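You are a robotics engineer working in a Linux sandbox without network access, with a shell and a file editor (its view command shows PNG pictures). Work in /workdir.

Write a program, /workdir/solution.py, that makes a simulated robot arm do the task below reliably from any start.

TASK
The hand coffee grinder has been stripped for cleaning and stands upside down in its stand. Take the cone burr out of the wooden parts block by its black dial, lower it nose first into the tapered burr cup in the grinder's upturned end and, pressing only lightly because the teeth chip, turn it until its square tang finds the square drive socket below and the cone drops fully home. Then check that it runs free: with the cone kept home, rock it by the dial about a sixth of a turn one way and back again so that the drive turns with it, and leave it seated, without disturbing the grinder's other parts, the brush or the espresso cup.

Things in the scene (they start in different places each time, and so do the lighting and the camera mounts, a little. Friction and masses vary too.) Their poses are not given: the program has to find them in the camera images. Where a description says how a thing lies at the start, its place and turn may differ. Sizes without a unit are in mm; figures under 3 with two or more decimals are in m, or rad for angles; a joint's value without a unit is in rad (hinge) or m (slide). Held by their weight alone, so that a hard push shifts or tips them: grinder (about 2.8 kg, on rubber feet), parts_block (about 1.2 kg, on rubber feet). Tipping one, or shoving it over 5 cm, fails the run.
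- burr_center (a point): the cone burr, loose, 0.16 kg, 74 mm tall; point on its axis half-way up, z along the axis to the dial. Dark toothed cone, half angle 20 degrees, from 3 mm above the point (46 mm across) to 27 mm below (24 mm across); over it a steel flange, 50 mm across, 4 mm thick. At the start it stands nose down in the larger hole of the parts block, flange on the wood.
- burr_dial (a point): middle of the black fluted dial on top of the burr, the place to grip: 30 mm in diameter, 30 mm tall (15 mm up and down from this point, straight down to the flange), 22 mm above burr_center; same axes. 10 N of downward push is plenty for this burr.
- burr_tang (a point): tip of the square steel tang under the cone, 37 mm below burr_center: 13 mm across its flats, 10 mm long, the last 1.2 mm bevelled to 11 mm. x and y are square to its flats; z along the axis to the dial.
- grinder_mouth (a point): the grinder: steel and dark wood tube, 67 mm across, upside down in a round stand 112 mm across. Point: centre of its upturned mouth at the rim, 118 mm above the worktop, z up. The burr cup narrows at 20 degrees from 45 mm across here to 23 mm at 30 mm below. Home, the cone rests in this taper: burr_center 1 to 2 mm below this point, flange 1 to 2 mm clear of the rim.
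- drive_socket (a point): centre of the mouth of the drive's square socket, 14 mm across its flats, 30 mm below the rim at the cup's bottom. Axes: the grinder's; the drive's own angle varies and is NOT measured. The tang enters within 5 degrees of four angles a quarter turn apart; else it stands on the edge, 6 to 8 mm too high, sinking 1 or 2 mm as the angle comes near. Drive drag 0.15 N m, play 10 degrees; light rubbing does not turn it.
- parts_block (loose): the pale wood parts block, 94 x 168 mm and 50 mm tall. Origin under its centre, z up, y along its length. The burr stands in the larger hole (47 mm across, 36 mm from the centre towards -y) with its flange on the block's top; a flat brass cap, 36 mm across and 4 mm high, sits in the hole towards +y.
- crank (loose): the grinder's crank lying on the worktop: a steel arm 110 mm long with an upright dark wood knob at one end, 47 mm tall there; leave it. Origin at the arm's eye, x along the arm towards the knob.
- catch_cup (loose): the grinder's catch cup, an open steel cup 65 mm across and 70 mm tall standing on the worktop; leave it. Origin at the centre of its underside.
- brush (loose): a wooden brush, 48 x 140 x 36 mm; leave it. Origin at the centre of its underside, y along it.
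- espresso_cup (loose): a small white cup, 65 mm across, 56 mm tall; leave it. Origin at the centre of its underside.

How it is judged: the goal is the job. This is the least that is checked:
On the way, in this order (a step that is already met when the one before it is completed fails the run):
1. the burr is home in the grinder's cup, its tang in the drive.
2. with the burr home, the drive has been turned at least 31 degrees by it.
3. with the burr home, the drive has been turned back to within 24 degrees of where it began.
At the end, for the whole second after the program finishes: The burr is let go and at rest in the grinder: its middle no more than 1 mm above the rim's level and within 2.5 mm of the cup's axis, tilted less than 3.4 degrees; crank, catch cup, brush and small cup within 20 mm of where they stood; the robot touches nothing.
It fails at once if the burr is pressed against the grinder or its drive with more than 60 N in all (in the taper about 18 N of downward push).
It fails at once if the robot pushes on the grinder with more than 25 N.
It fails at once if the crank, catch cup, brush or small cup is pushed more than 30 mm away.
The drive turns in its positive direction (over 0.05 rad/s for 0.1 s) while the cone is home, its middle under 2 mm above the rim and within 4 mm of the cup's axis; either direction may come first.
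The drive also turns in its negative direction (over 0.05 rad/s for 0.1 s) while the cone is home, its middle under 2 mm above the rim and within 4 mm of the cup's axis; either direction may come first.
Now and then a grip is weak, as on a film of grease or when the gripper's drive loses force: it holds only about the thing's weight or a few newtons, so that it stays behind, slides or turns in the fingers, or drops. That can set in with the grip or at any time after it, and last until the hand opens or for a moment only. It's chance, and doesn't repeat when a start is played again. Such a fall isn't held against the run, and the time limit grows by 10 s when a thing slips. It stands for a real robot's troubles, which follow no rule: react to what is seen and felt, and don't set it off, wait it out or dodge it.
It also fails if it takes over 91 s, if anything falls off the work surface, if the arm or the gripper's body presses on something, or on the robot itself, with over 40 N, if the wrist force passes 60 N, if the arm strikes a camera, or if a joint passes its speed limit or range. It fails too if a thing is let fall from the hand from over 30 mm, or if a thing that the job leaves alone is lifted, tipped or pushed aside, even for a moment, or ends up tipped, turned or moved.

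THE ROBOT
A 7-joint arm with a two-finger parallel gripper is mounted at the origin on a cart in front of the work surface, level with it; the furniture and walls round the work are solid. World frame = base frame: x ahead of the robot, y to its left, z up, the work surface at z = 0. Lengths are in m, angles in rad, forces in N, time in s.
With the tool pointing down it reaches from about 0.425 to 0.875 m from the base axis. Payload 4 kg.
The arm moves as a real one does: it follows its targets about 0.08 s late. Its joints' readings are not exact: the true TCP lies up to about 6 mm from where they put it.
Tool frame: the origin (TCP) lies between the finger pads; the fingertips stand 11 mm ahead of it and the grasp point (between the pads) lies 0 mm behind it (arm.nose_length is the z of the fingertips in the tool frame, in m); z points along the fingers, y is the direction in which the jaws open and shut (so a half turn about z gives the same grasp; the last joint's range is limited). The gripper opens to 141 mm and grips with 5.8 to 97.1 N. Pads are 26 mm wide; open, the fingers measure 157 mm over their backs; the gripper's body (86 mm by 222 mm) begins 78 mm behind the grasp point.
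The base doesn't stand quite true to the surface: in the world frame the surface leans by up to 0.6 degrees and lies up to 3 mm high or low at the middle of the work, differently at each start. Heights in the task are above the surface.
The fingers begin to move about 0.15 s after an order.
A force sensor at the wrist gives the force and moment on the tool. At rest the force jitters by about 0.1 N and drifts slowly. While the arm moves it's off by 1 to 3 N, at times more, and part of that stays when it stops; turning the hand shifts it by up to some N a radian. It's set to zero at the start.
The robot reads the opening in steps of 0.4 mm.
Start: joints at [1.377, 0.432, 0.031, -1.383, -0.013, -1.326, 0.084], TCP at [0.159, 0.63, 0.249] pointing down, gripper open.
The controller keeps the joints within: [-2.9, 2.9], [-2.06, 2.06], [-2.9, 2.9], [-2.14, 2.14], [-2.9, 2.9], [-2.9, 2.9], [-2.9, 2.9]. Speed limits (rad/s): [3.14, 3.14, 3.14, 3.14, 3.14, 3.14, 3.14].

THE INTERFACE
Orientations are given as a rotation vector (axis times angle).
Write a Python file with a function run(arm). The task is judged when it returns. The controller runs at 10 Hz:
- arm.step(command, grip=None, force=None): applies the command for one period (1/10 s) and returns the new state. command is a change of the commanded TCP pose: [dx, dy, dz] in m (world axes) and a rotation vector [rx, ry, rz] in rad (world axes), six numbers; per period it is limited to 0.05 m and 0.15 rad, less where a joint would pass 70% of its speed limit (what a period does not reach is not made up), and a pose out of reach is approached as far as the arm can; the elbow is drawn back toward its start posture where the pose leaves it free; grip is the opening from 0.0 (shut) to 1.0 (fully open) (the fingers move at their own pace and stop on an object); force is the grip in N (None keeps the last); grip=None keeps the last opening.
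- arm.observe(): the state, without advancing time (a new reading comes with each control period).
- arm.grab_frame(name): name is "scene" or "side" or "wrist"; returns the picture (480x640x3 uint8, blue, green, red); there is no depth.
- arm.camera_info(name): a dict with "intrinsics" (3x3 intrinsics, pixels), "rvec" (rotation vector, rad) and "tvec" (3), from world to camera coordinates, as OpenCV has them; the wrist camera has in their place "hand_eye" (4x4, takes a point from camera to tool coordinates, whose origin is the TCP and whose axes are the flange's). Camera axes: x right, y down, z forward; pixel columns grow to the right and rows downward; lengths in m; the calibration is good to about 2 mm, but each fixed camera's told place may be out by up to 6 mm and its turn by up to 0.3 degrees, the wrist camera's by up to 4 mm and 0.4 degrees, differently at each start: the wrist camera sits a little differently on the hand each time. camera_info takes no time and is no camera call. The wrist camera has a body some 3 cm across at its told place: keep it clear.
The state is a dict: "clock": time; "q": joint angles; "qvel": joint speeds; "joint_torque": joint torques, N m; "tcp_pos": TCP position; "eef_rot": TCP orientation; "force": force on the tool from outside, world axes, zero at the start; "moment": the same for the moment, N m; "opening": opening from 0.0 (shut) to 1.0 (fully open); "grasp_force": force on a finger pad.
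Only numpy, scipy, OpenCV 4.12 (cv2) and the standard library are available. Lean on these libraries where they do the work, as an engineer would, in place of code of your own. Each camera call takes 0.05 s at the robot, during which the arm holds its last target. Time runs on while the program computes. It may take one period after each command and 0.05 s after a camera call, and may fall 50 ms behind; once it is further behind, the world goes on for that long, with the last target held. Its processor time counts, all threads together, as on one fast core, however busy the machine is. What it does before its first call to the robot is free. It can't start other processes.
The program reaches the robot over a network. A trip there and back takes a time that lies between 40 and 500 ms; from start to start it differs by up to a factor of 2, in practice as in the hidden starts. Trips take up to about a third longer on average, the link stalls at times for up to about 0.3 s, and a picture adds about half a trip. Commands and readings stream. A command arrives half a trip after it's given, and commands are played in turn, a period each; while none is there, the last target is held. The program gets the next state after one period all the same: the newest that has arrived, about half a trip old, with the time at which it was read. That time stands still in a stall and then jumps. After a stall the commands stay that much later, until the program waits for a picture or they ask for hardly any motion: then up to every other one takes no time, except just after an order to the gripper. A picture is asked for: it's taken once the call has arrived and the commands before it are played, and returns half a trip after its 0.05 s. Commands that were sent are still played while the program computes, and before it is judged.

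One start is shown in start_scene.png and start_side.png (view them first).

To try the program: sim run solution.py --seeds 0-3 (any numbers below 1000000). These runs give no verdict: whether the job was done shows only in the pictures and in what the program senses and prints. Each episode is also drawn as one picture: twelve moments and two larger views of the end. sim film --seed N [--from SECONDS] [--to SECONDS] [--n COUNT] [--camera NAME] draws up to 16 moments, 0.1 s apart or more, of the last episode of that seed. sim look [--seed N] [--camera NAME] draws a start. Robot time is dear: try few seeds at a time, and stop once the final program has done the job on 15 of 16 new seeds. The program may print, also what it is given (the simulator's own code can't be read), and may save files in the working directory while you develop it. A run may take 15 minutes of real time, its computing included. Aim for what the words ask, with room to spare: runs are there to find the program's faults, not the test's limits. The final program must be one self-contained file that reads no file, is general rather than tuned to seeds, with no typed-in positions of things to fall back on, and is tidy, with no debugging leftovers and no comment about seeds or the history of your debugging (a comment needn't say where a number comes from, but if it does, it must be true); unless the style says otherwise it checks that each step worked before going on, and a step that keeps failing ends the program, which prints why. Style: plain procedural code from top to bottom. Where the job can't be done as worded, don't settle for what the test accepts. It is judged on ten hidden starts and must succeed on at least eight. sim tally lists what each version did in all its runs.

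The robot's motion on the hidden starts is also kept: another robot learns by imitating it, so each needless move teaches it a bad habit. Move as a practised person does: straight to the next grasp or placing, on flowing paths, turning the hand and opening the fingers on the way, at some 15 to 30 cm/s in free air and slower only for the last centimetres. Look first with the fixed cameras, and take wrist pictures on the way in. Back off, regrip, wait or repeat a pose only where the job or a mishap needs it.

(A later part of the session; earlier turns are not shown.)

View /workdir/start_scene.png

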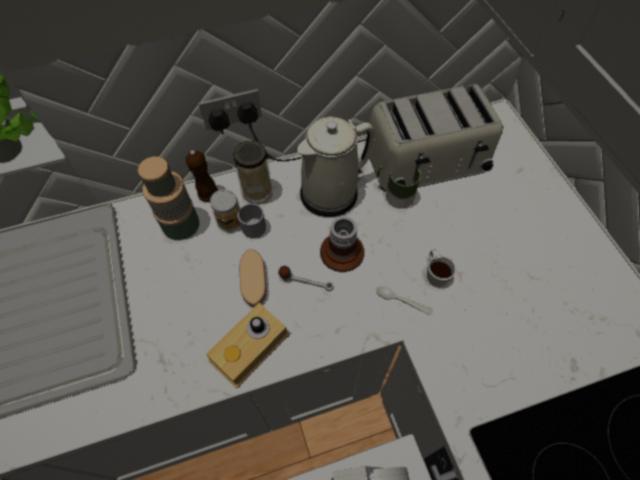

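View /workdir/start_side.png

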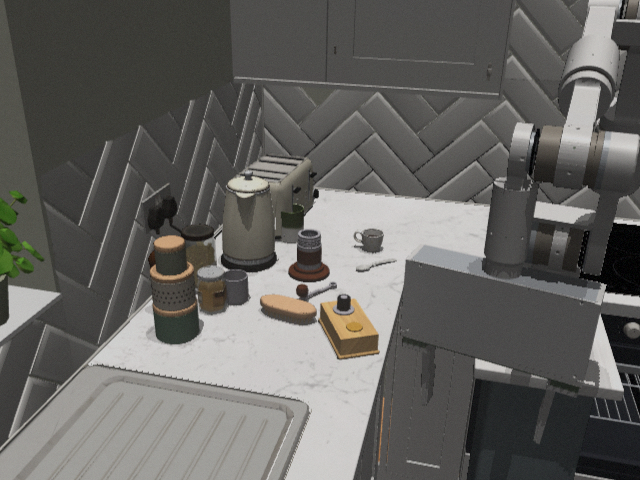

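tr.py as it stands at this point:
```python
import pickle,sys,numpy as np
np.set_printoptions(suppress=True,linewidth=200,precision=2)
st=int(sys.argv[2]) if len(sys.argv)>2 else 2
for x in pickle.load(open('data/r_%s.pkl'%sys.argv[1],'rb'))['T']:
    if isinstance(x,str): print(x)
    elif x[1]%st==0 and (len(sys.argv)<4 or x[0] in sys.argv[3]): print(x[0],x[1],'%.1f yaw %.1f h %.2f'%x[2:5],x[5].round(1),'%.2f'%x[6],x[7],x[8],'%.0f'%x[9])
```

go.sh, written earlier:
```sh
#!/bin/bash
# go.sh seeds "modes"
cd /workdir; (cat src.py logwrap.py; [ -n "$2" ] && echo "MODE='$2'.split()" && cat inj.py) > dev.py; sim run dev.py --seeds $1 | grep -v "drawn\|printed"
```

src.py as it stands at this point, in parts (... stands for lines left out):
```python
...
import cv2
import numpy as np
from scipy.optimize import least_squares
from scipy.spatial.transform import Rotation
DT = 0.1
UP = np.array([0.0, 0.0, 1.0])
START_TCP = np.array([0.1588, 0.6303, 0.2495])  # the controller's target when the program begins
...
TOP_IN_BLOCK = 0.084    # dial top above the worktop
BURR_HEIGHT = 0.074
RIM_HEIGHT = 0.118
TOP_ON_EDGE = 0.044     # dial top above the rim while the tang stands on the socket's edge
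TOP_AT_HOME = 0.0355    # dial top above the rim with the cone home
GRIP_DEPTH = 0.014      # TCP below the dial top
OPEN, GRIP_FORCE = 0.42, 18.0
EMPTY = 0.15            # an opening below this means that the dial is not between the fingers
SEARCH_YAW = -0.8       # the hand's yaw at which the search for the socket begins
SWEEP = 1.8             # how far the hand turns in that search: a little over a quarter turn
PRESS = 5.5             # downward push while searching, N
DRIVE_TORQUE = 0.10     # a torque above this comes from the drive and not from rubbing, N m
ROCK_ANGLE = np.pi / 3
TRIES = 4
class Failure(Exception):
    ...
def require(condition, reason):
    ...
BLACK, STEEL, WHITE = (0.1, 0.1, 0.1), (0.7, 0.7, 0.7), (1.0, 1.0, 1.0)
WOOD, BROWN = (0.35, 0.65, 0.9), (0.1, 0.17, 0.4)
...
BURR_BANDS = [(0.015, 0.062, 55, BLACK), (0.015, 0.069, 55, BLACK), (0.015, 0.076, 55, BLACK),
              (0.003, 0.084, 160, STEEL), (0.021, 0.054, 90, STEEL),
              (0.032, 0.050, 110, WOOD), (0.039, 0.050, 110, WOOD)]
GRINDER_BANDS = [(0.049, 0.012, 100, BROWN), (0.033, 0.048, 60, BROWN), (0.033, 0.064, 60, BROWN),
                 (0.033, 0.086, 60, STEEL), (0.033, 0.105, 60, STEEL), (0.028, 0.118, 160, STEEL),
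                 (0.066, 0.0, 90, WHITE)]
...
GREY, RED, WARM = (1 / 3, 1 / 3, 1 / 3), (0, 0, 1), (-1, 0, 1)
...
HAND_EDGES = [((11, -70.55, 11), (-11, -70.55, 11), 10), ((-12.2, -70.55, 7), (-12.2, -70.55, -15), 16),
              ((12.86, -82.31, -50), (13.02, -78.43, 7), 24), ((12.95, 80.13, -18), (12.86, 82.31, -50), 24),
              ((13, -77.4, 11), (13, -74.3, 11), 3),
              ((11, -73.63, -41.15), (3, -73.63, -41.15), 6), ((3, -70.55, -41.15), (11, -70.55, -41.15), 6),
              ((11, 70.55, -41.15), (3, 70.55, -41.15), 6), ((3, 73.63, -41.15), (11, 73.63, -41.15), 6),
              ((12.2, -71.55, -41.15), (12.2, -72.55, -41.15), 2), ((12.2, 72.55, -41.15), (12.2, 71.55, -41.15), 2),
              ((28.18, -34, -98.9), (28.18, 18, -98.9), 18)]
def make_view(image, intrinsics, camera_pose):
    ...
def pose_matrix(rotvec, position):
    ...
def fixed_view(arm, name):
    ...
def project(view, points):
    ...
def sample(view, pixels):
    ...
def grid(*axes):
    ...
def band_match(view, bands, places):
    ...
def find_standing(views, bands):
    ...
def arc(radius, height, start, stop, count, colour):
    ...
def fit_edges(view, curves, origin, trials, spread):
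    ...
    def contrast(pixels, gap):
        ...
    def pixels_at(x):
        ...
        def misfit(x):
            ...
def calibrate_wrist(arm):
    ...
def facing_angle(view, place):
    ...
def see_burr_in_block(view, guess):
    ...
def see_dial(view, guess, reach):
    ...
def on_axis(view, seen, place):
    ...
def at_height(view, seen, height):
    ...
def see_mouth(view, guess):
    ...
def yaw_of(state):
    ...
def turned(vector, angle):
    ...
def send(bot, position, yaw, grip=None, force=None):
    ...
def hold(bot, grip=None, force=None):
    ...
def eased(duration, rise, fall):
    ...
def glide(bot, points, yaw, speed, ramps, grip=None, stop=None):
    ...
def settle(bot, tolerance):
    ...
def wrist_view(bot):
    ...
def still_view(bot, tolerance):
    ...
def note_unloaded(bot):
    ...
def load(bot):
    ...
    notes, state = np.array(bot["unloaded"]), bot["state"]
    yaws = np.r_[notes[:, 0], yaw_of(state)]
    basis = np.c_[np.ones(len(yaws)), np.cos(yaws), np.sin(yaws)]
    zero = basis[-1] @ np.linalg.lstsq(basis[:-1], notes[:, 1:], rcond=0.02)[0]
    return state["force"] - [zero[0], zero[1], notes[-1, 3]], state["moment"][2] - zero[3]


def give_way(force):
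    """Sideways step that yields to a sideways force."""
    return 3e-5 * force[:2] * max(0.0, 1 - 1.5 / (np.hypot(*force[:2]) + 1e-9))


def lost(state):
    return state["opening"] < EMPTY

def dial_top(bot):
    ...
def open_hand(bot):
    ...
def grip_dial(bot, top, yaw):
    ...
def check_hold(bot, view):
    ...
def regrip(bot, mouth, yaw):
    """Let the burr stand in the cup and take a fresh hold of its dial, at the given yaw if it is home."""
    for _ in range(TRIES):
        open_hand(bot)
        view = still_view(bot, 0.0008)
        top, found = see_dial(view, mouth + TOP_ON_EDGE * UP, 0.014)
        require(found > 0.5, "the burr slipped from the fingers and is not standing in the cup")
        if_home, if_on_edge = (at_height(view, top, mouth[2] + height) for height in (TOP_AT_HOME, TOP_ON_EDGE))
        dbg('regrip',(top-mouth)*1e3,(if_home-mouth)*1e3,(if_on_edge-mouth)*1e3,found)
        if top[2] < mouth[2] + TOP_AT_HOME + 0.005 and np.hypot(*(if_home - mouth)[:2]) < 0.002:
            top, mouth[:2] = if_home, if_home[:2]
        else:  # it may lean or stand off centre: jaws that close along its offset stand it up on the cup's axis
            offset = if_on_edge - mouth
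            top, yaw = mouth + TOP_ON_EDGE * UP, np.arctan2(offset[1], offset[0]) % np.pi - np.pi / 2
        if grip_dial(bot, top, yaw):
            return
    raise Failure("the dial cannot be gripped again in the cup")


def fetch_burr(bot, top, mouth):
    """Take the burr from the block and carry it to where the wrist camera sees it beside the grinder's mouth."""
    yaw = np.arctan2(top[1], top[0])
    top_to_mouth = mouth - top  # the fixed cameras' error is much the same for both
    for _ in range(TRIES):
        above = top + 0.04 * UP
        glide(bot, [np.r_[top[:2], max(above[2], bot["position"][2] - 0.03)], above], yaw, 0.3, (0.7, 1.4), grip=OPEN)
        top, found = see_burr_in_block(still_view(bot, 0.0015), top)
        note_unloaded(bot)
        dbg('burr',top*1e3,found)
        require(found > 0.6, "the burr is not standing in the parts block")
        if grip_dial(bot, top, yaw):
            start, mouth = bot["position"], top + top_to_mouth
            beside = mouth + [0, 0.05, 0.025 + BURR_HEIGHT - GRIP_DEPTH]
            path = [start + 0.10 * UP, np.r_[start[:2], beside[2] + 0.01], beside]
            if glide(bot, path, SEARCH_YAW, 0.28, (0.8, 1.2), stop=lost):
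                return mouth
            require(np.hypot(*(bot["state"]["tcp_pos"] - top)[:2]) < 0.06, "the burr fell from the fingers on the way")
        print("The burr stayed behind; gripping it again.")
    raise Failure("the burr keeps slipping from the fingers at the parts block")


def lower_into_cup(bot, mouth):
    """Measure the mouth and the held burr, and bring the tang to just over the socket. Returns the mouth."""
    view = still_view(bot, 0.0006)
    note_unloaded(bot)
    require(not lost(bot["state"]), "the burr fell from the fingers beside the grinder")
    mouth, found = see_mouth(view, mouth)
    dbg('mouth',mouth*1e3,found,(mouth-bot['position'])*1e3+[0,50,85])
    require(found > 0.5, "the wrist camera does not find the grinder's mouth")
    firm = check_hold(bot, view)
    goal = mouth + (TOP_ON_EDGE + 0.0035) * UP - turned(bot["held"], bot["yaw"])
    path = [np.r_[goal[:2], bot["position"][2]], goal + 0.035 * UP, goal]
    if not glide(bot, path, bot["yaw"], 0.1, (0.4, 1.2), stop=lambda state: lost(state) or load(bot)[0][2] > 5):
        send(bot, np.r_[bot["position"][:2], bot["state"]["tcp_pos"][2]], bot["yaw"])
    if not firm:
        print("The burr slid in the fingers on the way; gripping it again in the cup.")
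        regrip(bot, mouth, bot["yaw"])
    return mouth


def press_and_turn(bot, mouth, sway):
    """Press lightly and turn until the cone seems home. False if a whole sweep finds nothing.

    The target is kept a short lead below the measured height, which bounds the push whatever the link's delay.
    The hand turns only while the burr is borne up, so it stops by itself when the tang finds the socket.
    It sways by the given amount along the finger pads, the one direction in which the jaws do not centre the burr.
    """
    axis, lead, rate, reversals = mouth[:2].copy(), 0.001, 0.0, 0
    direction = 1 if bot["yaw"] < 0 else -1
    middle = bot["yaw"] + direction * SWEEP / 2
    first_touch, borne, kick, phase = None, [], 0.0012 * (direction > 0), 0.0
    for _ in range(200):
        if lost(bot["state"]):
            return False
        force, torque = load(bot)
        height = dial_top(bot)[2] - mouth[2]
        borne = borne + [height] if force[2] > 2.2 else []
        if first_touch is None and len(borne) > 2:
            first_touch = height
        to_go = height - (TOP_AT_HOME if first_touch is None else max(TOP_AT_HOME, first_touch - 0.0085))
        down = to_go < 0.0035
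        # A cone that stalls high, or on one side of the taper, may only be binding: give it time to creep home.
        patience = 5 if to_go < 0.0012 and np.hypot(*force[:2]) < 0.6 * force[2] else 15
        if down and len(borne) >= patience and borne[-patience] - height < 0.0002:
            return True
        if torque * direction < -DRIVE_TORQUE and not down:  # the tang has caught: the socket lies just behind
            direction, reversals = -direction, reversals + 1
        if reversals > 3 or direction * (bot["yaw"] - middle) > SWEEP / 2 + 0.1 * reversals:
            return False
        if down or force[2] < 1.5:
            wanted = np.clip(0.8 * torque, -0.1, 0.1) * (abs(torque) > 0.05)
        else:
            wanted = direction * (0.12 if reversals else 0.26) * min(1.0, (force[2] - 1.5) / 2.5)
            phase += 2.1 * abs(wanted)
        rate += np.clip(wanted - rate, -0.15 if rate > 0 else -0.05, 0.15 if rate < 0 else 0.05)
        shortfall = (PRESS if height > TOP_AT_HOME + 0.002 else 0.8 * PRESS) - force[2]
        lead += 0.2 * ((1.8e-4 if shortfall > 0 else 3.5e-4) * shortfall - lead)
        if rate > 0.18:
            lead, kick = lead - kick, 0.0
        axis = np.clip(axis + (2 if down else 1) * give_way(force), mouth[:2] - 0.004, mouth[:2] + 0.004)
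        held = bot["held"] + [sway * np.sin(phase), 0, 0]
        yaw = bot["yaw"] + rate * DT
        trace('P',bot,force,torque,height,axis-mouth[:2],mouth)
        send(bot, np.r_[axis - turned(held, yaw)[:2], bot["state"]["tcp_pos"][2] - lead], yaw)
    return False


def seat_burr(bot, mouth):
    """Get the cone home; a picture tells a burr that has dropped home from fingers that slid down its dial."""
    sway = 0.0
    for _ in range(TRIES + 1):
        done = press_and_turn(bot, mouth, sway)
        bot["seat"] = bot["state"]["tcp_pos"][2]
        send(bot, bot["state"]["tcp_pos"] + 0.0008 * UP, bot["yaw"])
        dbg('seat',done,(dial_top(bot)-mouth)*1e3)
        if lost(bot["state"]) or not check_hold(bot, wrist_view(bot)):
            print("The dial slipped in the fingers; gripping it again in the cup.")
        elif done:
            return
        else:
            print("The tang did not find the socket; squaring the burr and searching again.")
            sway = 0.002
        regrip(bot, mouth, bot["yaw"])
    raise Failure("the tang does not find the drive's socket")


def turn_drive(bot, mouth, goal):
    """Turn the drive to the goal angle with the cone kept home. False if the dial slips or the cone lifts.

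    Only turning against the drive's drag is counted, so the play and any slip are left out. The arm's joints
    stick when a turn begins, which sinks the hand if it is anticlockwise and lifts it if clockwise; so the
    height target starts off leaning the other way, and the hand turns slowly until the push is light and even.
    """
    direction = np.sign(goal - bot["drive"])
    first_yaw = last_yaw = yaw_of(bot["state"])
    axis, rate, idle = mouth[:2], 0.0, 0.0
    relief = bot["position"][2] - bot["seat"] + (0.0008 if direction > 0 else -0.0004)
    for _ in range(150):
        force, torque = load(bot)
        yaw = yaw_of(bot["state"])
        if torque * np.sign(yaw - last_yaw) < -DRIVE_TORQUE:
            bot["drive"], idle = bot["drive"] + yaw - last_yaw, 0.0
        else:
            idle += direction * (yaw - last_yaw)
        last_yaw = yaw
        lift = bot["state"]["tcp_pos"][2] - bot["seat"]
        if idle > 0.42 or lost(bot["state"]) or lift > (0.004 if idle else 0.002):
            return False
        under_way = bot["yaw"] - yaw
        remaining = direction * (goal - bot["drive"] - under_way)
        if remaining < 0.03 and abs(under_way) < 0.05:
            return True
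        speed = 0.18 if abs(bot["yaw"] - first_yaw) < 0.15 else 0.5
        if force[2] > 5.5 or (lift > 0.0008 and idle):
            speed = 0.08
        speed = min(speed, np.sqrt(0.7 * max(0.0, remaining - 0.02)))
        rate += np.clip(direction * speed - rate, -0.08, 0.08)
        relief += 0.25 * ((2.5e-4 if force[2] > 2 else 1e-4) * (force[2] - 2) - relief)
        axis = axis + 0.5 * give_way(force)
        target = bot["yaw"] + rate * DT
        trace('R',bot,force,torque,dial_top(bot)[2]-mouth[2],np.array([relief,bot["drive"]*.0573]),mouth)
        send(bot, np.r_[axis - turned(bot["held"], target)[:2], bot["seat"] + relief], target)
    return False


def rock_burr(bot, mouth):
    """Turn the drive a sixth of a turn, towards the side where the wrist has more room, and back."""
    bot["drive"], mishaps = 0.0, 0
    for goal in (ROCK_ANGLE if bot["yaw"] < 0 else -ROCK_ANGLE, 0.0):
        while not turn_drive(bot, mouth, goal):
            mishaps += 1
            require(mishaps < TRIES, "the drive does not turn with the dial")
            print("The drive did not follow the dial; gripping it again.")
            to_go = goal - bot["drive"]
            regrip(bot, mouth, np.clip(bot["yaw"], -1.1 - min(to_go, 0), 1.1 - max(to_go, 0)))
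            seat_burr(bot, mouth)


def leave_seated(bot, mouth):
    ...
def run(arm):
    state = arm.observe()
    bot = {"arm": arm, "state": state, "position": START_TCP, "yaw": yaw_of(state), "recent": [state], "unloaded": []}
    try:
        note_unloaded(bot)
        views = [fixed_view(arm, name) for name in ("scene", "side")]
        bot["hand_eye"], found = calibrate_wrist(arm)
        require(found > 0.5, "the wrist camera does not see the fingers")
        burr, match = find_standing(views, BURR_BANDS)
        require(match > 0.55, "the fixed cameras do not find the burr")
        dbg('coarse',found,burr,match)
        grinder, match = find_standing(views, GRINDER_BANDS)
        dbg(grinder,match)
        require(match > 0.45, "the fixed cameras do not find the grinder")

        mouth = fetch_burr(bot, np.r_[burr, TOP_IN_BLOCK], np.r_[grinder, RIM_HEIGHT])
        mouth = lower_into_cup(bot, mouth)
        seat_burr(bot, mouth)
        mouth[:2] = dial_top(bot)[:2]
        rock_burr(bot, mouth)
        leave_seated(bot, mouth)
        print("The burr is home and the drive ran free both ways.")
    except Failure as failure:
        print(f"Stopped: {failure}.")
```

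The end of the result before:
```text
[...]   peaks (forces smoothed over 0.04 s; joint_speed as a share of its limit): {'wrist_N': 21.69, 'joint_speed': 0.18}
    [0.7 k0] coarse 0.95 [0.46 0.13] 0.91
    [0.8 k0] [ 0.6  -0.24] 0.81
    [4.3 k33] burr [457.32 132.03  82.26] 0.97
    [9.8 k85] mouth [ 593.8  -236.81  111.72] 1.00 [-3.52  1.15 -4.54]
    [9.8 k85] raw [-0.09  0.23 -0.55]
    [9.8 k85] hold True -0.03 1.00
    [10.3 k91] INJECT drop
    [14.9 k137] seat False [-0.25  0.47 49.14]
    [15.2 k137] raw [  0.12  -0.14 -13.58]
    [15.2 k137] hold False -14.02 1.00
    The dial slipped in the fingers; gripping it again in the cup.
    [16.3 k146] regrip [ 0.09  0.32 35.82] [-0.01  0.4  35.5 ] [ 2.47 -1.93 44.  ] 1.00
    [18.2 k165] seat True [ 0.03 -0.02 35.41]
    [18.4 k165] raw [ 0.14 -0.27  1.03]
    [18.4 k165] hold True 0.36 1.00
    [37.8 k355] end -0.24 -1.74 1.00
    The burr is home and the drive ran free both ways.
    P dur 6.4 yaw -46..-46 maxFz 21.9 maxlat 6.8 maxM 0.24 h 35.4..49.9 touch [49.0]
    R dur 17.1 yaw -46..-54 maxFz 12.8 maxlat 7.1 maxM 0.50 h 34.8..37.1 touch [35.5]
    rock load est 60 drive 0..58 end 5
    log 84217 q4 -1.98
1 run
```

```bash
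cd /workdir && python tr.py 84217 3 | sed -n '6,200p' | cut -c1-110; python tr.py 49413 4 P| sed -n '6,70p' | cut -c1-110
```

```text
[9.8 k85] hold True -0.03 1.00
[10.3 k91] INJECT drop
P 105 11.8 yaw -45.6 h 49.04 [-4.1  2.7 16.9] -0.01 [-0.31  0.21] [-0.04  0.38] 18
P 108 12.1 yaw -44.3 h 49.14 [-1.2  0.2  7.3] -0.24 [-0.39  0.27] [-0.13  0.43] 18
P 111 12.3 yaw -43.2 h 49.30 [0.1 0.  0.1] 0.02 [-0.39  0.27] [-0.2  0.5] 18
P 114 12.6 yaw -43.5 h 49.83 [ 0.5 -0.1 -0. ] 0.00 [-0.39  0.27] [-0.38  0.39] 18
P 117 12.9 yaw -43.6 h 49.87 [0.8 0.2 0.1] 0.00 [-0.39  0.27] [-0.49  0.48] 18
P 120 13.2 yaw -43.7 h 49.55 [0.5 0.1 1.3] 0.01 [-0.39  0.27] [-0.3   0.41] 18
P 123 13.6 yaw -43.7 h 49.27 [0.2 0.7 3.1] 0.01 [-0.39  0.27] [-0.24  0.47] 18
P 126 13.8 yaw -44.5 h 49.17 [0.4 0.5 5.3] 0.14 [-0.39  0.27] [-0.24  0.46] 18
P 129 14.2 yaw -45.5 h 49.14 [0.6 1.5 6.6] 0.12 [-0.39  0.27] [-0.24  0.45] 18
P 132 14.4 yaw -44.0 h 49.13 [0.8 2.5 6.8] -0.20 [-0.37  0.33] [-0.28  0.43] 18
P 135 14.8 yaw -43.7 h 49.14 [0.7 2.2 5.6] -0.00 [-0.34  0.4 ] [-0.27  0.44] 18
[14.9 k137] seat False [-0.25  0.47 49.14]
[15.2 k137] raw [  0.12  -0.14 -13.58]
[15.2 k137] hold False -14.02 1.00
[16.3 k146] regrip [ 0.09  0.32 35.82] [-0.01  0.4  35.5 ] [ 2.47 -1.93 44.  ] 1.00
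P 162 17.9 yaw -45.7 h 35.46 [0.  0.  4.6] -0.01 [0. 0.] [-0.01  0.  ] 18
[18.2 k165] seat True [ 0.03 -0.02 35.41]
[18.4 k165] raw [ 0.14 -0.27  1.03]
[18.4 k165] hold True 0.36 1.00
R 165 18.4 yaw -45.7 h 35.51 [-1.6  1.1  9.3] -0.01 [1.66 0.  ] [0. 0.] 18
R 168 18.7 yaw -45.6 h 35.50 [-0.3  0.9 10. ] -0.10 [1.78 0.  ] [-0.02  0.01] 18
R 171 19.0 yaw -44.5 h 35.44 [-1.7  1.1 12.8] -0.40 [2.24 1.15] [ 0.03 -0.03] 18
R 174 19.3 yaw -43.0 h 35.50 [-2.   1.1 10. ] -0.36 [2.16 2.57] [ 0.05 -0.03] 18
R 177 19.6 yaw -41.7 h 35.50 [-1.6  1.5 10.3] -0.35 [2.1  3.95] [ 0.05 -0.03] 18
R 180 19.9 yaw -40.3 h 35.51 [-1.7  0.9 10.3] -0.32 [2.06 5.3 ] [ 0.04 -0.02] 18
R 183 20.2 yaw -38.9 h 35.50 [-1.1  0.8 10.2] -0.29 [2.05 6.66] [ 0.03 -0.02] 18
R 186 20.5 yaw -37.6 h 35.48 [-1.   0.8  9.7] -0.30 [1.99 8.03] [ 0.01 -0.02] 18
R 189 20.8 yaw -36.2 h 35.48 [-0.6  0.6  9.4] -0.37 [1.92 9.4 ] [ 0.   -0.02] 18
R 192 21.1 yaw -34.9 h 35.47 [-0.8  0.9  9.6] -0.45 [ 1.91 10.7 ] [-0.   -0.03] 18
R 195 21.4 yaw -34.0 h 35.47 [-1.2  0.6  9.3] -0.46 [ 1.89 11.6 ] [-0.01 -0.04] 18
R 198 21.7 yaw -32.8 h 35.48 [-1.1  0.6  9.6] -0.44 [ 1.88 12.76] [-0.   -0.04] 18
R 201 22.0 yaw -31.5 h 35.47 [-0.5  0.8  9.9] -0.44 [ 1.91 14.1 ] [-0.01 -0.04] 18
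R 204 22.3 yaw -30.1 h 35.47 [-0.1  1.1  9.9] -0.46 [ 1.94 15.47] [-0.01 -0.04] 18
R 207 22.6 yaw -28.7 h 35.48 [0.1 0.9 9. ] -0.36 [ 1.88 16.87] [ 0.01 -0.07] 18
R 210 22.9 yaw -27.4 h 35.46 [0.1 0.5 9.1] -0.50 [ 1.83 18.21] [ 0.16 -0.14] 18
R 213 23.2 yaw -25.9 h 35.43 [0.1 1.1 9.8] -0.35 [ 1.91 19.67] [ 0.06 -0.1 ] 18
R 216 23.5 yaw -24.6 h 35.40 [-1.2  1.2 10. ] -0.36 [ 1.97 21.05] [-0.   -0.08] 18
R 219 23.8 yaw -23.2 h 35.38 [-0.9  1.4  9.9] -0.39 [ 1.97 22.42] [-0.06 -0.06] 18
R 222 24.1 yaw -21.8 h 35.35 [-1.3  1.   9.8] -0.42 [ 1.93 23.78] [-0.12 -0.05] 18
R 225 24.4 yaw -20.5 h 35.33 [-1.4  1.1 10.1] -0.45 [ 1.91 25.1 ] [-0.29 -0.  ] 18
R 228 24.7 yaw -19.1 h 35.30 [-1.2  1.5 10.5] -0.38 [ 1.99 26.51] [-0.28 -0.02] 18
R 231 25.0 yaw -17.7 h 35.28 [-1.5  0.9  9.5] -0.41 [ 1.98 27.87] [-0.33 -0.02] 18
R 234 25.3 yaw -16.3 h 35.25 [-1.9  1.   9.7] -0.34 [ 1.93 29.26] [-0.41 -0.02] 18
R 237 25.6 yaw -15.0 h 35.23 [-1.4  0.8  9.5] -0.42 [ 1.94 30.65] [-0.36 -0.04] 18
R 240 25.9 yaw -13.6 h 35.20 [-1.5  0.9 10.3] -0.38 [ 2.   31.99] [-0.52 -0.02] 18
R 243 26.2 yaw -12.2 h 35.18 [-1.7  0.8  9.6] -0.39 [ 1.97 33.38] [-0.51 -0.04] 18
R 246 26.5 yaw -10.8 h 35.14 [-2.3  1.4  9.8] -0.40 [ 1.94 34.78] [-0.55 -0.06] 18
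R 249 26.8 yaw -9.5 h 35.13 [-1.3  0.9  9.6] -0.37 [ 1.91 36.13] [-0.68 -0.06] 18
R 252 27.1 yaw -8.1 h 35.11 [-1.6  0.9  9. ] -0.44 [ 1.81 37.51] [-0.74 -0.07] 18
R 255 27.4 yaw -6.7 h 35.08 [-1.5  0.9  9. ] -0.33 [ 1.79 38.88] [-0.75 -0.1 ] 18
R 258 27.7 yaw -5.3 h 35.05 [-1.   0.5  9.3] -0.41 [ 1.85 40.27] [-0.79 -0.11] 18
R 261 28.0 yaw -3.9 h 35.02 [-2.5  0.7 10.6] -0.35 [ 1.99 41.67] [-0.88 -0.15] 18
R 264 28.3 yaw -2.6 h 35.00 [-1.6  1.   9.3] -0.40 [ 1.88 43.03] [-0.82 -0.17] 18
R 267 28.6 yaw -1.2 h 34.99 [-0.9  1.1  8.2] -0.32 [ 1.71 44.41] [-1.09 -0.2 ] 18
R 270 28.9 yaw 0.2 h 34.96 [-1.1  0.8  8.6] -0.40 [ 1.66 45.77] [-1.11 -0.23] 18
R 273 29.2 yaw 1.5 h 34.94 [-1.5  0.8  8.7] -0.44 [ 1.68 47.09] [-1.17 -0.26] 18
R 276 29.5 yaw 2.9 h 34.91 [-1.8  0.9  9.2] -0.37 [ 1.73 48.49] [-1.27 -0.31] 18
R 279 29.8 yaw 4.3 h 34.89 [-1.4  1.1  8.2] -0.45 [ 1.66 49.88] [-1.21 -0.34] 18
R 282 30.1 yaw 5.6 h 34.87 [-1.8  0.3  8.9] -0.32 [ 1.68 51.23] [-1.28 -0.39] 18
R 285 30.4 yaw 7.0 h 34.84 [-2.2  0.4  9.2] -0.40 [ 1.78 52.59] [-1.36 -0.44] 18
R 288 30.7 yaw 8.4 h 34.82 [-2.2  0.9  9. ] -0.39 [ 1.75 53.96] [-1.38 -0.49] 18
R 291 31.0 yaw 9.7 h 34.80 [-1.2  0.4  8.6] -0.37 [ 1.74 55.34] [-1.38 -0.53] 18
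R 294 31.3 yaw 11.1 h 34.77 [-1.2  0.7  8.9] -0.43 [ 1.51 56.69] [-1.44 -0.59] 18
R 297 31.6 yaw 12.1 h 34.76 [-0.9  0.5  8.3] -0.43 [ 1.56 57.72] [-1.43 -0.61] 18
R 300 31.9 yaw 11.5 h 34.81 [ 0.1 -0.7  4.6] 0.01 [ 1.17 57.72] [-1.49 -0.55] 18
R 303 32.2 yaw 9.7 h 35.00 [-0.1 -0.3 -1.9] -0.01 [ 0.45 57.72] [-1.55 -0.48] 18
R 306 32.5 yaw 6.6 h 37.12 [-1.1 -0.5 -0.7] 0.00 [ 0.04 57.72] [-1.02  0.05] 18
R 309 32.8 yaw 3.9 h 36.21 [-2.6 -0.3  1.6] 0.03 [-0.02 57.72] [-0.99 -0.17] 18
R 312 33.1 yaw 2.4 h 35.68 [-4.9  1.1  4.2] 0.05 [ 0.24 57.72] [-1.09 -0.23] 18
R 315 33.4 yaw -1.1 h 35.13 [-5.   1.9  2.7] 0.07 [ 0.26 57.72] [-1.28 -0.2 ] 18
R 318 33.7 yaw -8.1 h 35.11 [-6.1  1.2  3.3] 0.25 [ 0.25 50.72] [-1.26 -0.  ] 18
R 321 34.0 yaw -16.6 h 35.10 [-6.9  1.3  4.1] 0.25 [ 0.35 42.17] [-1.22  0.24] 18
R 324 34.3 yaw -25.4 h 35.10 [-6.3  1.3  3.6] 0.25 [ 0.4  33.36] [-1.06  0.44] 18
R 327 34.6 yaw -34.0 h 35.13 [-7.   0.9  3.1] 0.23 [ 0.36 24.78] [-0.94  0.62] 18
R 330 34.9 yaw -42.3 h 35.14 [-5.8  1.7  2.4] 0.21 [ 0.25 16.46] [-0.83  0.8 ] 18
R 333 35.2 yaw -48.9 h 35.15 [-5.   1.4  1.7] 0.19 [0.15 9.89] [-0.72  0.91] 18
R 336 35.5 yaw -54.0 h 35.19 [-3.   0.1  0.7] 0.16 [0.03 4.82] [-0.66  1.  ] 18
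[37.8 k355] end -0.24 -1.74 1.00
[9.7 k83] raw [ 0.05  0.08 -0.34]
[9.7 k83] hold True -0.30 1.00
P 100 11.4 yaw -45.7 h 47.09 [0.5 0.1 0.3] -0.01 [0. 0.] [0.01 0.08] 18
P 104 11.8 yaw -45.7 h 44.82 [0.2 0.  7.5] -0.01 [0. 0.] [-0.13  0.02] 18
P 108 12.2 yaw -44.1 h 44.71 [-0.5  0.1  6.6] -0.01 [0. 0.] [-0.27  0.1 ] 18
P 112 12.7 yaw -38.4 h 45.13 [ 0.5 -0.4  3. ] -0.02 [0. 0.] [-0.64  0.23] 18
P 116 13.0 yaw -33.9 h 45.22 [-1.3  0.8  3.4] -0.02 [-0.  0.] [-0.37  0.09] 18
P 120 13.4 yaw -29.2 h 45.21 [-1.8  0.3  4.8] -0.02 [-0.01  0.  ] [-0.11 -0.02] 18
P 124 13.8 yaw -23.3 h 45.25 [-1.2  0.4  5.4] -0.03 [-0.01  0.  ] [ 0.01 -0.1 ] 18
P 128 14.2 yaw -17.2 h 45.30 [-1.7  0.4  5.7] -0.02 [-0.05  0.01] [ 0.01 -0.15] 18
P 132 14.6 yaw -11.4 h 45.37 [-1.7  0.4  5.9] -0.02 [-0.06  0.01] [-0.04 -0.12] 18
P 136 15.0 yaw -5.4 h 45.38 [-1.2 -0.7  5.3] -0.03 [-0.07  0.01] [-0.05 -0.07] 18
P 140 15.4 yaw 0.7 h 45.38 [-1.7 -0.1  6. ] -0.03 [-0.07  0.01] [-0.08 -0.03] 18
P 144 15.8 yaw 6.5 h 45.37 [-1.3 -0.4  5.7] -0.01 [-0.09  0.01] [-0.12 -0.  ] 18
P 148 16.2 yaw 12.4 h 45.36 [-1.2 -0.1  5. ] -0.03 [-0.09  0.01] [-0.17  0.01] 18
P 152 16.6 yaw 18.5 h 45.33 [-1.5  0.   4.9] -0.02 [-0.09  0.01] [-0.16 -0.01] 18
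P 156 17.1 yaw 24.5 h 45.31 [-1.8 -0.6  6. ] -0.01 [-0.12  0.01] [-0.15 -0.06] 18
P 160 17.4 yaw 30.3 h 45.35 [-1.7 -0.6  5.7] -0.02 [-0.17 -0.  ] [-0.22 -0.1 ] 18
P 164 17.9 yaw 36.4 h 45.37 [-2.7 -0.6  5.4] -0.01 [-0.25 -0.03] [-0.23 -0.03] 18
P 168 18.2 yaw 42.2 h 45.37 [-2.  -0.6  4.7] -0.02 [-0.31 -0.04] [-0.32  0.01] 18
P 172 18.6 yaw 48.2 h 45.30 [-1.8 -0.2  5.4] -0.03 [-0.41 -0.05] [-0.49  0.1 ] 18
P 176 19.1 yaw 54.3 h 45.29 [-2.6  0.5  5.8] -0.04 [-0.55 -0.04] [-0.44  0.11] 18
[19.2 k178] seat False [-0.43  0.06 45.33]
[19.5 k178] raw [0.03 0.32 0.05]
[19.5 k178] hold True -0.58 1.00
[20.8 k189] regrip [ 1.97  9.29 45.92] [-0.09  5.55 35.5 ] [ 1.59  8.6  44.  ] 0.92
P 216 23.5 yaw -10.4 h 44.24 [0.1 0.  0. ] -0.00 [0. 0.] [-0.4  -0.41] 18
P 220 23.9 yaw -10.4 h 43.83 [-0.1 -0.5  4.3] -0.00 [0. 0.] [-0.2  -0.39] 18
P 224 24.3 yaw -7.4 h 43.92 [ 0.  -0.6  2.5] -0.01 [0. 0.] [-1.07  0.01] 18
P 228 24.7 yaw -3.4 h 43.68 [ 0.2 -0.5  6. ] -0.02 [0. 0.] [-0.72  0.21] 18
P 232 25.1 yaw 1.8 h 43.75 [-1.1 -0.2  3.6] -0.01 [0. 0.] [0.31 0.49] 18
P 236 25.5 yaw 7.0 h 43.86 [-0.   0.3  3.4] -0.01 [0. 0.] [-1.33  0.6 ] 18
P 240 25.9 yaw 10.7 h 43.73 [-0.6  0.9  4.2] -0.02 [0. 0.] [-1.15  0.8 ] 18
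P 244 26.3 yaw 15.9 h 43.49 [-2.3  1.1  6.1] -0.01 [-0.08  0.03] [0.52 0.87] 18
P 248 26.7 yaw 22.0 h 43.61 [-0.5  0.6  4.6] -0.00 [-0.15  0.07] [0.63 0.36] 18
P 252 27.1 yaw 27.9 h 43.72 [0.1 1.6 4.6] -0.01 [-0.16  0.09] [-0.48 -0.09] 18
P 256 27.5 yaw 33.2 h 43.60 [-1.   0.4  6.1] -0.02 [-0.16  0.09] [-0.1   0.35] 18
P 260 27.9 yaw 39.3 h 43.66 [-0.6  1.2  4.2] -0.02 [-0.22  0.13] [-0.12 -0.01] 18
P 264 28.3 yaw 45.1 h 43.69 [-1.2  2.2  5.2] -0.05 [-0.24  0.19] [-0.75 -0.09] 18
P 268 28.7 yaw 50.8 h 43.61 [-3.1  0.8  5.7] -0.03 [-0.39  0.24] [0.03 0.27] 18
P 272 29.1 yaw 57.0 h 43.66 [-0.6  1.2  5.1] -0.02 [-0.51  0.31] [-0.53  0.15] 18
P 276 29.5 yaw 63.0 h 43.64 [-2.3  2.2  5.6] -0.05 [-0.6   0.42] [-0.85  0.16] 18
P 280 29.9 yaw 68.7 h 43.66 [-2.1  1.   5.4] -0.04 [-0.71  0.47] [-0.65  0.28] 18
P 284 30.3 yaw 74.9 h 43.66 [-1.5  1.5  5.1] -0.04 [-0.79  0.52] [-0.89  0.27] 18
P 288 30.7 yaw 80.9 h 43.64 [-2.3  0.6  5.4] -0.04 [-0.9   0.59] [-0.98  0.4 ] 18
P 292 31.1 yaw 86.4 h 43.67 [-2.   0.6  5.1] -0.04 [-0.99  0.62] [-1.27  0.35] 18
[31.5 k296] seat False [-1.25 -0.13 43.65]
[31.7 k296] raw [-0.53  0.38  2.27]
[31.7 k296] hold True 1.33 1.00
[33.0 k306] regrip [ 0.88 10.45 45.73] [ 1.73  6.27 35.5 ] [ 1.02  9.74 44.  ] 0.90
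P 340 36.4 yaw -5.9 h 44.02 [-0.2 -0.1  0.8] 0.00 [0. 0.] [-0.34 -0.01] 18
P 344 36.8 yaw -5.6 h 43.72 [ 0.  -0.2  5.6] -0.01 [0. 0.] [-0.29  0.1 ] 18
P 348 37.2 yaw -1.5 h 43.79 [-0.1  0.3  5.2] -0.01 [0. 0.] [-0.64  0.2 ] 18
P 352 37.6 yaw 3.5 h 43.71 [-0.2  0.2  5.1] -0.03 [0. 0.] [0.36 0.28] 18
P 356 38.0 yaw 9.3 h 43.85 [0.2 0.7 2.7] -0.02 [-0.01  0.  ] [-0.79  0.24] 18
P 360 38.4 yaw 12.9 h 43.79 [-0.6  1.   3.7] -0.02 [-0.01  0.  ] [-1.39  0.6 ] 18
P 364 38.8 yaw 17.7 h 43.43 [-1.3  0.6  7.4] -0.03 [-0.02  0.01] [0.49 0.64] 18
P 368 39.2 yaw 23.5 h 43.56 [-0.7  0.9  4.6] -0.04 [-0.07  0.03] [0.99 0.35] 18
P 372 39.6 yaw 28.9 h 43.71 [0.5 2.6 3.7] -0.02 [-0.06  0.09] [-0.93  0.32] 18
P 376 39.7 yaw 30.3 h 43.69 [0.4 3.3 4.6] -0.03 [-0.03  0.32] [-1.11  0.34] 18
P 380 40.4 yaw 36.3 h 43.45 [-2.8  2.5  6.7] -0.05 [-0.15  0.52] [-0.08  1.01] 18
P 384 40.8 yaw 42.3 h 43.50 [-2.7  4.6  7.3] -0.07 [-0.44  0.88] [0.03 0.56] 18
P 388 41.2 yaw 48.4 h 43.63 [-1.1  4.6  4.8] -0.05 [-0.55  1.23] [-0.99  0.36] 18
P 392 41.6 yaw 54.2 h 43.67 [-1.1  1.3  2. ] -0.01 [-0.67  1.4 ] [0.12 1.09] 18
P 396 42.0 yaw 59.6 h 43.70 [-0.1  1.2  2.2] -0.02 [-0.67  1.4 ] [-0.58  0.8 ] 18
```

```bash
cd /workdir && python lg.py 84217 152 176; cat jq.py; python jq.py 84217 156 184 2;python jq.py 84217 290 312 2
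```

```text
152 16.99  -45.7 [ 593.9 -236.4  135.6] [ 0.15 -0.01  2.41] [ 2.6  0.7 -0.3] -0.091 59.1 0.0  
153 17.09  -45.7 [ 593.9 -236.4  134.2] [ 0.09 -0.02  0.98] [2.7 1.2 0.1] -0.083 59.1 0.0 0.0 18.0
154 17.20  -45.7 [ 593.9 -236.4  133.7] [ 0.08 -0.03  0.44] [3.1 1.2 0. ] -0.091 59.1 0.0 0.0 18.0
155 17.29  -45.7 [ 593.9 -236.4  133.5] [ 0.06 -0.02  0.24] [2.6 1.  0. ] -0.086 58.3 0.0 0.0 18.0
156 17.40  -45.7 [ 593.8 -236.4  133.3] [ 0.04 -0.01  0.11] [2.5 1.1 0.1] -0.083 46.0 0.0 0.0 18.0
157 17.50  -45.7 [ 593.8 -236.4  133.2] [ 0.02 -0.    0.02] [ 2.9  0.9 -0. ] -0.084 32.1 0.0 0.0 18.0
158 17.60  -45.7 [ 593.8 -236.4  133.2] [0.04 0.02 0.  ] [2.5 1.2 0.4] -0.084 29.7 18.0 0.0 18.0
159 17.69  -45.7 [ 593.8 -236.4  133.2] [ 0.04  0.02 -0.01] [2.8 1.1 1.2] -0.088 29.7 18.0 0.0 18.0
160 17.79  -45.7 [ 593.8 -236.4  133.2] [-0.   -0.    0.85] [2.7 1.5 1.9] -0.094 29.7 18.0  
161 17.89  -45.7 [ 593.8 -236.4  133.2] [-0.01  0.    0.71] [2.7 1.4 3.1] -0.097 29.7 18.0  
162 17.99  -45.7 [ 593.8 -236.4  133.2] [-0.   -0.01  0.53] [2.3 1.8 5.7] -0.088 29.7 18.0  
163 18.09  -45.7 [ 593.8 -236.4  133.1] [ 0.01 -0.01  0.25] [1.8 2.3 6.5] -0.090 29.7 18.0  
164 18.20  -45.7 [ 593.9 -236.4  133.1] [ 0.01 -0.   -0.81] [1.1 2.3 7. ] -0.092 29.7 18.0  
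165 18.52  -45.7 [ 593.9 -236.4  133.1] [ 0.   -0.01 -1.67] [1.4 2.6 7.7] -0.095 29.7 18.0  
166 18.62  -45.7 [ 593.8 -236.4  133.1] [-0.   -0.   -1.71] [1.6 2.4 7.6] -0.101 29.7 18.0  
167 18.73  -45.6 [ 593.8 -236.4  133.1] [-0.01 -0.01 -1.75] [2.3 2.3 8.4] -0.182 29.7 18.0  
168 18.82  -45.2 [ 593.9 -236.4  133.1] [ 0.01 -0.01 -1.84] [1.9 2.6 9.9] -0.336 29.7 18.0  
169 18.93  -44.8 [ 593.9 -236.4  133.1] [ 0.03 -0.03 -2.01] [ 1.2  2.7 10.8] -0.418 29.7 18.0  
170 19.02  -44.5 [ 593.9 -236.4  133.1] [ 0.04 -0.04 -2.18] [ 1.   2.5 11.3] -0.484 29.7 18.0  
171 19.12  -44.0 [ 593.9 -236.4  133.1] [ 0.05 -0.05 -2.31] [0.8 2.7 9.9] -0.492 29.7 18.0  
172 19.23  -43.5 [ 593.9 -236.4  133.1] [ 0.07 -0.06 -2.31] [1.1 3.1 8.6] -0.477 29.7 18.0  
173 19.32  -43.0 [ 593.9 -236.4  133.1] [ 0.09 -0.07 -2.24] [0.6 2.5 8.5] -0.446 29.7 18.0  
174 19.43  -42.6 [ 593.9 -236.4  133.1] [ 0.1  -0.07 -2.19] [0.5 2.9 8.8] -0.436 29.7 18.0  
175 19.52  -42.1 [ 593.9 -236.4  133.1] [ 0.11 -0.08 -2.16] [0.5 3.2 8.5] -0.433 29.7 18.0  
import pickle,numpy as np,sys
from scipy.spatial.transform import Rotation as Rot
np.set_printoptions(suppress=True,linewidth=220,precision=2)
d=pickle.load(open('data/r_%s.pkl'%sys.argv[1],'rb'));p0=np.array([.1588,.6303,.2495])
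for i in range(int(sys.argv[2]),min(len(d['L']),int(sys.argv[3])),int(sys.argv[4])):
    s=d['L'][i];R=Rot.from_rotvec(s['eef_rot']).as_matrix()
    print(i,'%6.1f'%np.degrees(np.arctan2(R[1,0],R[0,0])),(R[:2,2]*1e3).round(1),'%.2f'%(s['tcp_pos'][2]*1e3),((s['tcp_pos']-s['cmd']-p0)*1e3).round(1),(s['q'][:6]*1e3).round(1),s['joint_torque'][:6].round(1),s['force'][2].round(1))
156  -45.7 [ 0.2 -0.1] 133.33 [ 0.  -0.   0.1] [ -293.3   502.1   -15.2 -1559.      8.3 -1080.3] [ -2.1 -26.    0.1  10.5  -1.6   0.6] 0.1
158  -45.7 [-0.  0.] 133.22 [0. 0. 0.] [ -294.3   502.1   -13.8 -1559.2     7.6 -1080.4] [ -2.2 -26.6   0.1  10.3  -1.6   0.6] 0.4
160  -45.7 [-0.3  0. ] 133.21 [-0.  -0.   0.9] [ -295.2   502.    -12.5 -1559.2     6.8 -1080.7] [ -2.2 -27.6   0.1  10.   -1.6   0.7] 1.9
162  -45.7 [-0.3 -0.1] 133.15 [-0.  -0.   0.5] [ -295.9   501.8   -11.4 -1559.6     6.  -1080.4] [ -2.4 -25.7   0.2   8.9  -1.5   0.9] 5.7
164  -45.7 [-0.4 -0.1] 133.14 [ 0.  -0.  -0.8] [ -296.6   501.8   -10.3 -1559.6     5.4 -1080.6] [ -2.5 -27.7   0.3   9.   -1.5   0.7] 7.0
166  -45.7 [-0.8 -0. ] 133.12 [-0.  -0.  -1.7] [ -297.7   501.8    -8.7 -1559.6     4.4 -1081.1] [ -2.6 -33.5   0.3  10.7  -1.5  -0.2] 7.6
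168  -45.2 [-1.7  0.4] 133.09 [ 0.  -0.  -1.8] [ -300.6   501.7    -4.7 -1559.5     2.4 -1082.2] [ -2.4 -36.7   0.4  10.1  -1.6  -0.2] 9.9
170  -44.5 [-2.3  0.8] 133.06 [ 0.  -0.  -2.2] [ -303.3   501.5    -1.  -1559.4     0.7 -1083.1] [ -2.4 -38.    0.6   9.4  -1.7   0. ] 11.3
172  -43.5 [-2.7  1.2] 133.10 [ 0.1 -0.1 -2.3] [ -306.1   501.1     2.9 -1559.6    -1.2 -1083.8] [ -2.2 -39.7   0.6   8.8  -1.8   0.1] 8.6
174  -42.6 [-2.8  1.2] 133.12 [ 0.1 -0.1 -2.2] [ -308.6   500.6     6.4 -1560.2    -3.1 -1083.9] [ -2.3 -39.8   0.6   8.8  -1.8   0.1] 8.8
176  -41.7 [-2.9  1.2] 133.12 [ 0.1 -0.1 -2.1] [ -310.8   500.      9.6 -1560.8    -4.9 -1083.9] [ -2.3 -39.7   0.6   8.7  -1.7   0.2] 8.8
178  -40.8 [-2.9  1.2] 133.12 [ 0.1 -0.1 -2.1] [ -312.7   499.5    12.5 -1561.4    -6.5 -1083.8] [ -2.3 -39.7   0.6   8.6  -1.7   0.3] 8.5
180  -39.8 [-3.   1.2] 133.12 [ 0.1 -0.1 -2.1] [ -314.6   499.1    15.2 -1562.     -8.  -1083.8] [ -2.3 -39.7   0.6   8.5  -1.7   0.4] 8.6
182  -38.9 [-3.   1.1] 133.12 [ 0.1 -0.1 -2.1] [ -316.3   498.6    17.7 -1562.5    -9.4 -1083.8] [ -2.3 -39.8   0.6   8.4  -1.7   0.4] 8.7
290    9.7 [-5.4  1.4] 132.41 [-0.9 -0.8 -2.5] [ -339.4   493.4    49.1 -1570.9   -26.6 -1083.6] [ -2.  -41.1   1.2   8.5  -1.5   1.1] 7.1
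292   10.6 [-5.5  1.4] 132.39 [-1.  -0.8 -2.5] [ -339.5   493.3    49.1 -1571.    -26.6 -1083.5] [ -2.  -41.4   1.3   8.6  -1.5   1.1] 7.5
294   11.6 [-5.5  1.4] 132.38 [-1.4 -0.6 -2.3] [ -339.5   493.3    49.1 -1571.    -26.6 -1083.5] [ -2.1 -41.3   1.3   8.6  -1.6   1.1] 7.0
296   12.1 [-5.5  1.4] 132.37 [-1.4 -0.6 -2.3] [ -339.6   493.4    49.1 -1571.    -26.6 -1083.5] [  1.9 -35.8  -2.3  10.5  -1.1   1.1] 6.8
298   11.6 [-5.4 -0.1] 132.41 [-1.5 -0.6 -2.3] [ -335.9   493.5    45.1 -1571.1   -26.  -1082.7] [  1.7 -33.5  -3.4  12.4  -0.1   0.7] 3.8
300   11.1 [-3.5  0.1] 132.45 [-1.5 -0.5 -1.9] [ -331.    493.6    37.5 -1571.2   -21.2 -1080.5] [  1.9 -35.8  -3.4  15.9   0.    0.5] 2.2
302    9.7 [-1.9  0.9] 132.61 [-1.6 -0.5 -1.3] [ -326.5   493.9    30.2 -1570.6   -15.9 -1079.4] [  1.9 -34.4  -3.9  18.9  -0.3  -0.1] -3.4
304    7.8 [-1.5  0.4] 134.29 [-1.3 -0.1  0.9] [ -319.1   493.8    21.  -1567.1   -11.3 -1082.3] [  1.8 -28.8  -3.7  18.5  -0.2  -0.1] -2.3
306    5.6 [-0.9  0.1] 134.59 [-0.9  0.2  1.4] [ -311.9   495.2    11.6 -1564.8    -6.4 -1082.5] [  1.8 -26.2  -3.7  18.5  -0.2   0.8] -0.6
308    3.9 [-1.7  0.4] 133.82 [-1.  -0.2  0.7] [ -307.4   497.7     4.4 -1563.3    -2.5 -1082.3] [  1.9 -26.   -3.6  18.6  -0.2   1.6] 0.1
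310    2.9 [-2.   0.4] 133.45 [-1.  -0.2  0.3] [ -304.9   498.8     0.6 -1562.8    -0.6 -1082. ] [  1.9 -25.   -3.4  18.8  -0.2   2.3] 2.3
```

```bash
cd /workdir && python - <<'E'
s=open('src.py').read()
def rep(a,b):
    global s
    assert s.count(a)==1,a
    s=s.replace(a,b)
def between(a,b,new):
    global s
    i=s.index(a);j=s.index(b);s=s[:i]+new+s[j:]
rep('''def give_way(force):
    """Sideways step that yields to a sideways force."""
    return 3e-5 * force[:2] * max(0.0, 1 - 1.5 / (np.hypot(*force[:2]) + 1e-9))''','''def give_way(force, tolerated):
    """Sideways step that yields to the part of a sideways force above the tolerated one."""
    return 3e-5 * force[:2] * max(0.0, 1 - tolerated / (np.hypot(*force[:2]) + 1e-9))''')
rep("axis = np.clip(axis + (2 if down else 1) * give_way(force), mouth[:2] - 0.004, mouth[:2] + 0.004)",
    "mouth[:2] += 2 * give_way(force, 1.5) if down else give_way(force, 2.3)")
rep("axis = axis + 0.5 * give_way(force)","axis = axis + 0.5 * give_way(force, 1.5)")
rep('''axis, lead, rate, reversals = mouth[:2].copy(), 0.001, 0.0, 0''','''lead, rate, reversals = 0.001, 0.0, 0''')
rep("trace('P',bot,force,torque,height,axis-mouth[:2],mouth)","trace('P',bot,force,torque,height,mouth[:2]-bot['m0'][:2],bot['m0'])")
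rep("    firm = check_hold(bot, view)\n","    dbg(bot.update(m0=mouth.copy()) or '')\n    firm = check_hold(bot, view)\n")
rep('''held = bot["held"] + [sway * np.sin(phase), 0, 0]''','''held = bot["held"] + sway * min(1.0, phase / 3) * np.array([np.sin(phase), 0.7 * np.cos(phase), 0])''')
rep("axis - turned(held, yaw)[:2]","(mouth - turned(held, yaw))[:2]")
rep("    It sways by the given amount along the finger pads, the one direction in which the jaws do not centre the burr.\n",
    "    It circles by sway meanwhile, most of all along the finger pads, where the jaws do not centre the burr.\n")
rep('''    """Let the burr stand in the cup and take a fresh hold of its dial, at the given yaw if it is home."""''',
    '''    """Let the burr stand in the cup and take a fresh hold of its dial. True if it stands home."""''')
rep('''        if top[2] < mouth[2] + TOP_AT_HOME + 0.005 and np.hypot(*(if_home - mouth)[:2]) < 0.002:
''','''        home = top[2] < mouth[2] + TOP_AT_HOME + 0.005 and np.hypot(*(if_home - mouth)[:2]) < 0.0025
        if home:
''')
rep('''        if grip_dial(bot, top, yaw):
            return
''','''        if grip_dial(bot, top, yaw):
            bot["seat"] = bot["position"][2]
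            return home
''')
between('def seat_burr','def turn_drive','''def seat_burr(bot, mouth):
    """Get the cone home; a picture tells a burr that has dropped home from fingers that slid down its dial."""
    misses = 0
    for _ in range(TRIES + 1):
        done = press_and_turn(bot, mouth, 0.0023 if misses else 0.0)
        bot["seat"] = bot["state"]["tcp_pos"][2]
        send(bot, bot["state"]["tcp_pos"] + 0.0008 * UP, bot["yaw"])
        dbg('seat',done,(dial_top(bot)-bot['m0'])*1e3)
        slipped = lost(bot["state"]) or not check_hold(bot, wrist_view(bot))
        if slipped:
            print("The dial slipped in the fingers; gripping it again in the cup.")
        elif done:
            return
        else:
            print("The tang did not find the socket; searching more widely.")
            misses += 1
        if (slipped or misses % 2 == 0) and regrip(bot, mouth, bot["yaw"]):
            return
    raise Failure("the tang does not find the drive's socket")


''')
rep('''        if force[2] > 5.5 or (lift > 0.0008 and idle):
            speed = 0.08
''','''        if force[2] > (7.5 if rate else 4.5):  # the arm corrects its height only while it stands still
            speed = 0.0
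        elif force[2] > 5.5 or (lift > 0.0008 and idle):
            speed = 0.08
''')
rep('''            regrip(bot, mouth, np.clip(bot["yaw"], -1.1 - min(to_go, 0), 1.1 - max(to_go, 0)))
            seat_burr(bot, mouth)
''','''            if not regrip(bot, mouth, np.clip(bot["yaw"], -1.4 - min(to_go, 0), 1.4 - max(to_go, 0))):
                seat_burr(bot, mouth)
''')
rep('''    """Measure the mouth and the held burr, and bring the tang to just over the socket. Returns the mouth."""''',
    '''    """Measure the mouth and the held burr, and lower the tang to the socket. Returns the mouth and whether it is home."""''')
rep('''        regrip(bot, mouth, bot["yaw"])
    return mouth
''','''    return mouth, not firm and regrip(bot, mouth, bot["yaw"])
''')
rep('''        mouth = lower_into_cup(bot, mouth)
        seat_burr(bot, mouth)
''','''        mouth, home = lower_into_cup(bot, mouth)
        if not home:
            seat_burr(bot, mouth)
''')
open('src.py','w').write(s)
E
./go.sh 23 "lat";  ./go.sh 24 "slide turnback"
```

```text
seed 23: ran (71.65 s, 0.19 s of it while the program computed)
  peaks (forces smoothed over 0.04 s; joint_speed as a share of its limit): {'wrist_N': 12.97, 'joint_speed': 0.2}
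    [0.7 k0] coarse 0.74 [0.5  0.07] 0.95
    [0.8 k0] [ 0.61 -0.19] 0.85
    [4.5 k35] burr [492.75  68.54  82.79] 0.90
    [9.8 k84] INJECT lat
    [9.8 k84] mouth [ 599.11 -191.53  115.37] 1.00 [-3.64  4.93 -1.42]
    [9.8 k84] 
    [9.8 k84] raw [ 0.08  0.07 -0.32]
    [9.8 k84] hold True -0.34 0.98
    [19.4 k180] seat True [-0.64  1.32 37.43]
    [19.7 k180] raw [-0.2   0.3  -0.56]
    [19.7 k180] hold True 0.20 1.00
    The drive did not follow the dial; gripping it again.
    [37.9 k360] regrip [-0.84  1.21 35.13] [-0.72  1.08 35.5 ] [ 1.83 -1.94 44.  ] 0.95
    The drive did not follow the dial; gripping it again.
    [57.5 k553] regrip [ 0.26 -0.46 36.16] [ 0.05 -0.28 35.5 ] [ 2.78 -2.67 44.  ] 0.98
    [70.3 k679] end 1.02 -1.88 1.00
    The burr is home and the drive ran free both ways.
    P dur 7.8 yaw -46..-51 maxFz 13.5 maxlat 5.0 maxM 0.16 h 37.4..47.9 touch [45.2]
    R dur 46.6 yaw -51..-53 maxFz 13.3 maxlat 5.4 maxM 0.41 h 35.2..37.5 touch [37.5]
    rock load est 62 drive 0..59 end 4
    log 49413 q4 -1.94
1 run
seed 24: ran (30.78 s, 0.17 s of it while the program computed)
  peaks (forces smoothed over 0.04 s; joint_speed as a share of its limit): {'wrist_N': 5.76, 'joint_speed': 0.18}
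    [0.7 k0] coarse 0.95 [0.46 0.13] 0.91
    [0.8 k0] [ 0.6  -0.24] 0.81
    [4.3 k33] burr [457.33 131.99  82.3 ] 0.95
    [9.7 k85] mouth [ 593.78 -236.82  111.66] 1.00 [-3.55  1.19 -4.64]
    [9.7 k85] 
    [9.7 k85] raw [-0.07  0.21 -0.52]
    [9.7 k85] hold True -0.07 1.00
    [15.7 k145] seat True [ 0.09  0.38 36.75]
    [15.9 k145] raw [-0.16  0.12 -0.58]
    [15.9 k145] hold True -0.11 1.00
    [21.7 k202] INJECT turnback
    The drive did not follow the dial; gripping it again.
    [24.5 k227] regrip [ 0.02 -0.15 36.63] [-0.21  0.29 35.5 ] [ 1.52 -2.97 44.  ] 1.00
    [29.4 k274] end -0.42 0.07 1.00
    The burr is home and the drive ran free both ways.
    P dur 4.1 yaw -46..-46 maxFz 5.3 maxlat 2.7 maxM 0.01 h 36.7..47.8 touch [36.8]
    R dur 11.7 yaw -46..-77 maxFz 3.1 maxlat 2.9 maxM 0.23 h 35.5..37.1 touch []
    rock load est 32 drive 0..58 end 4
    log 84217 q4 -1.98
1 run
```

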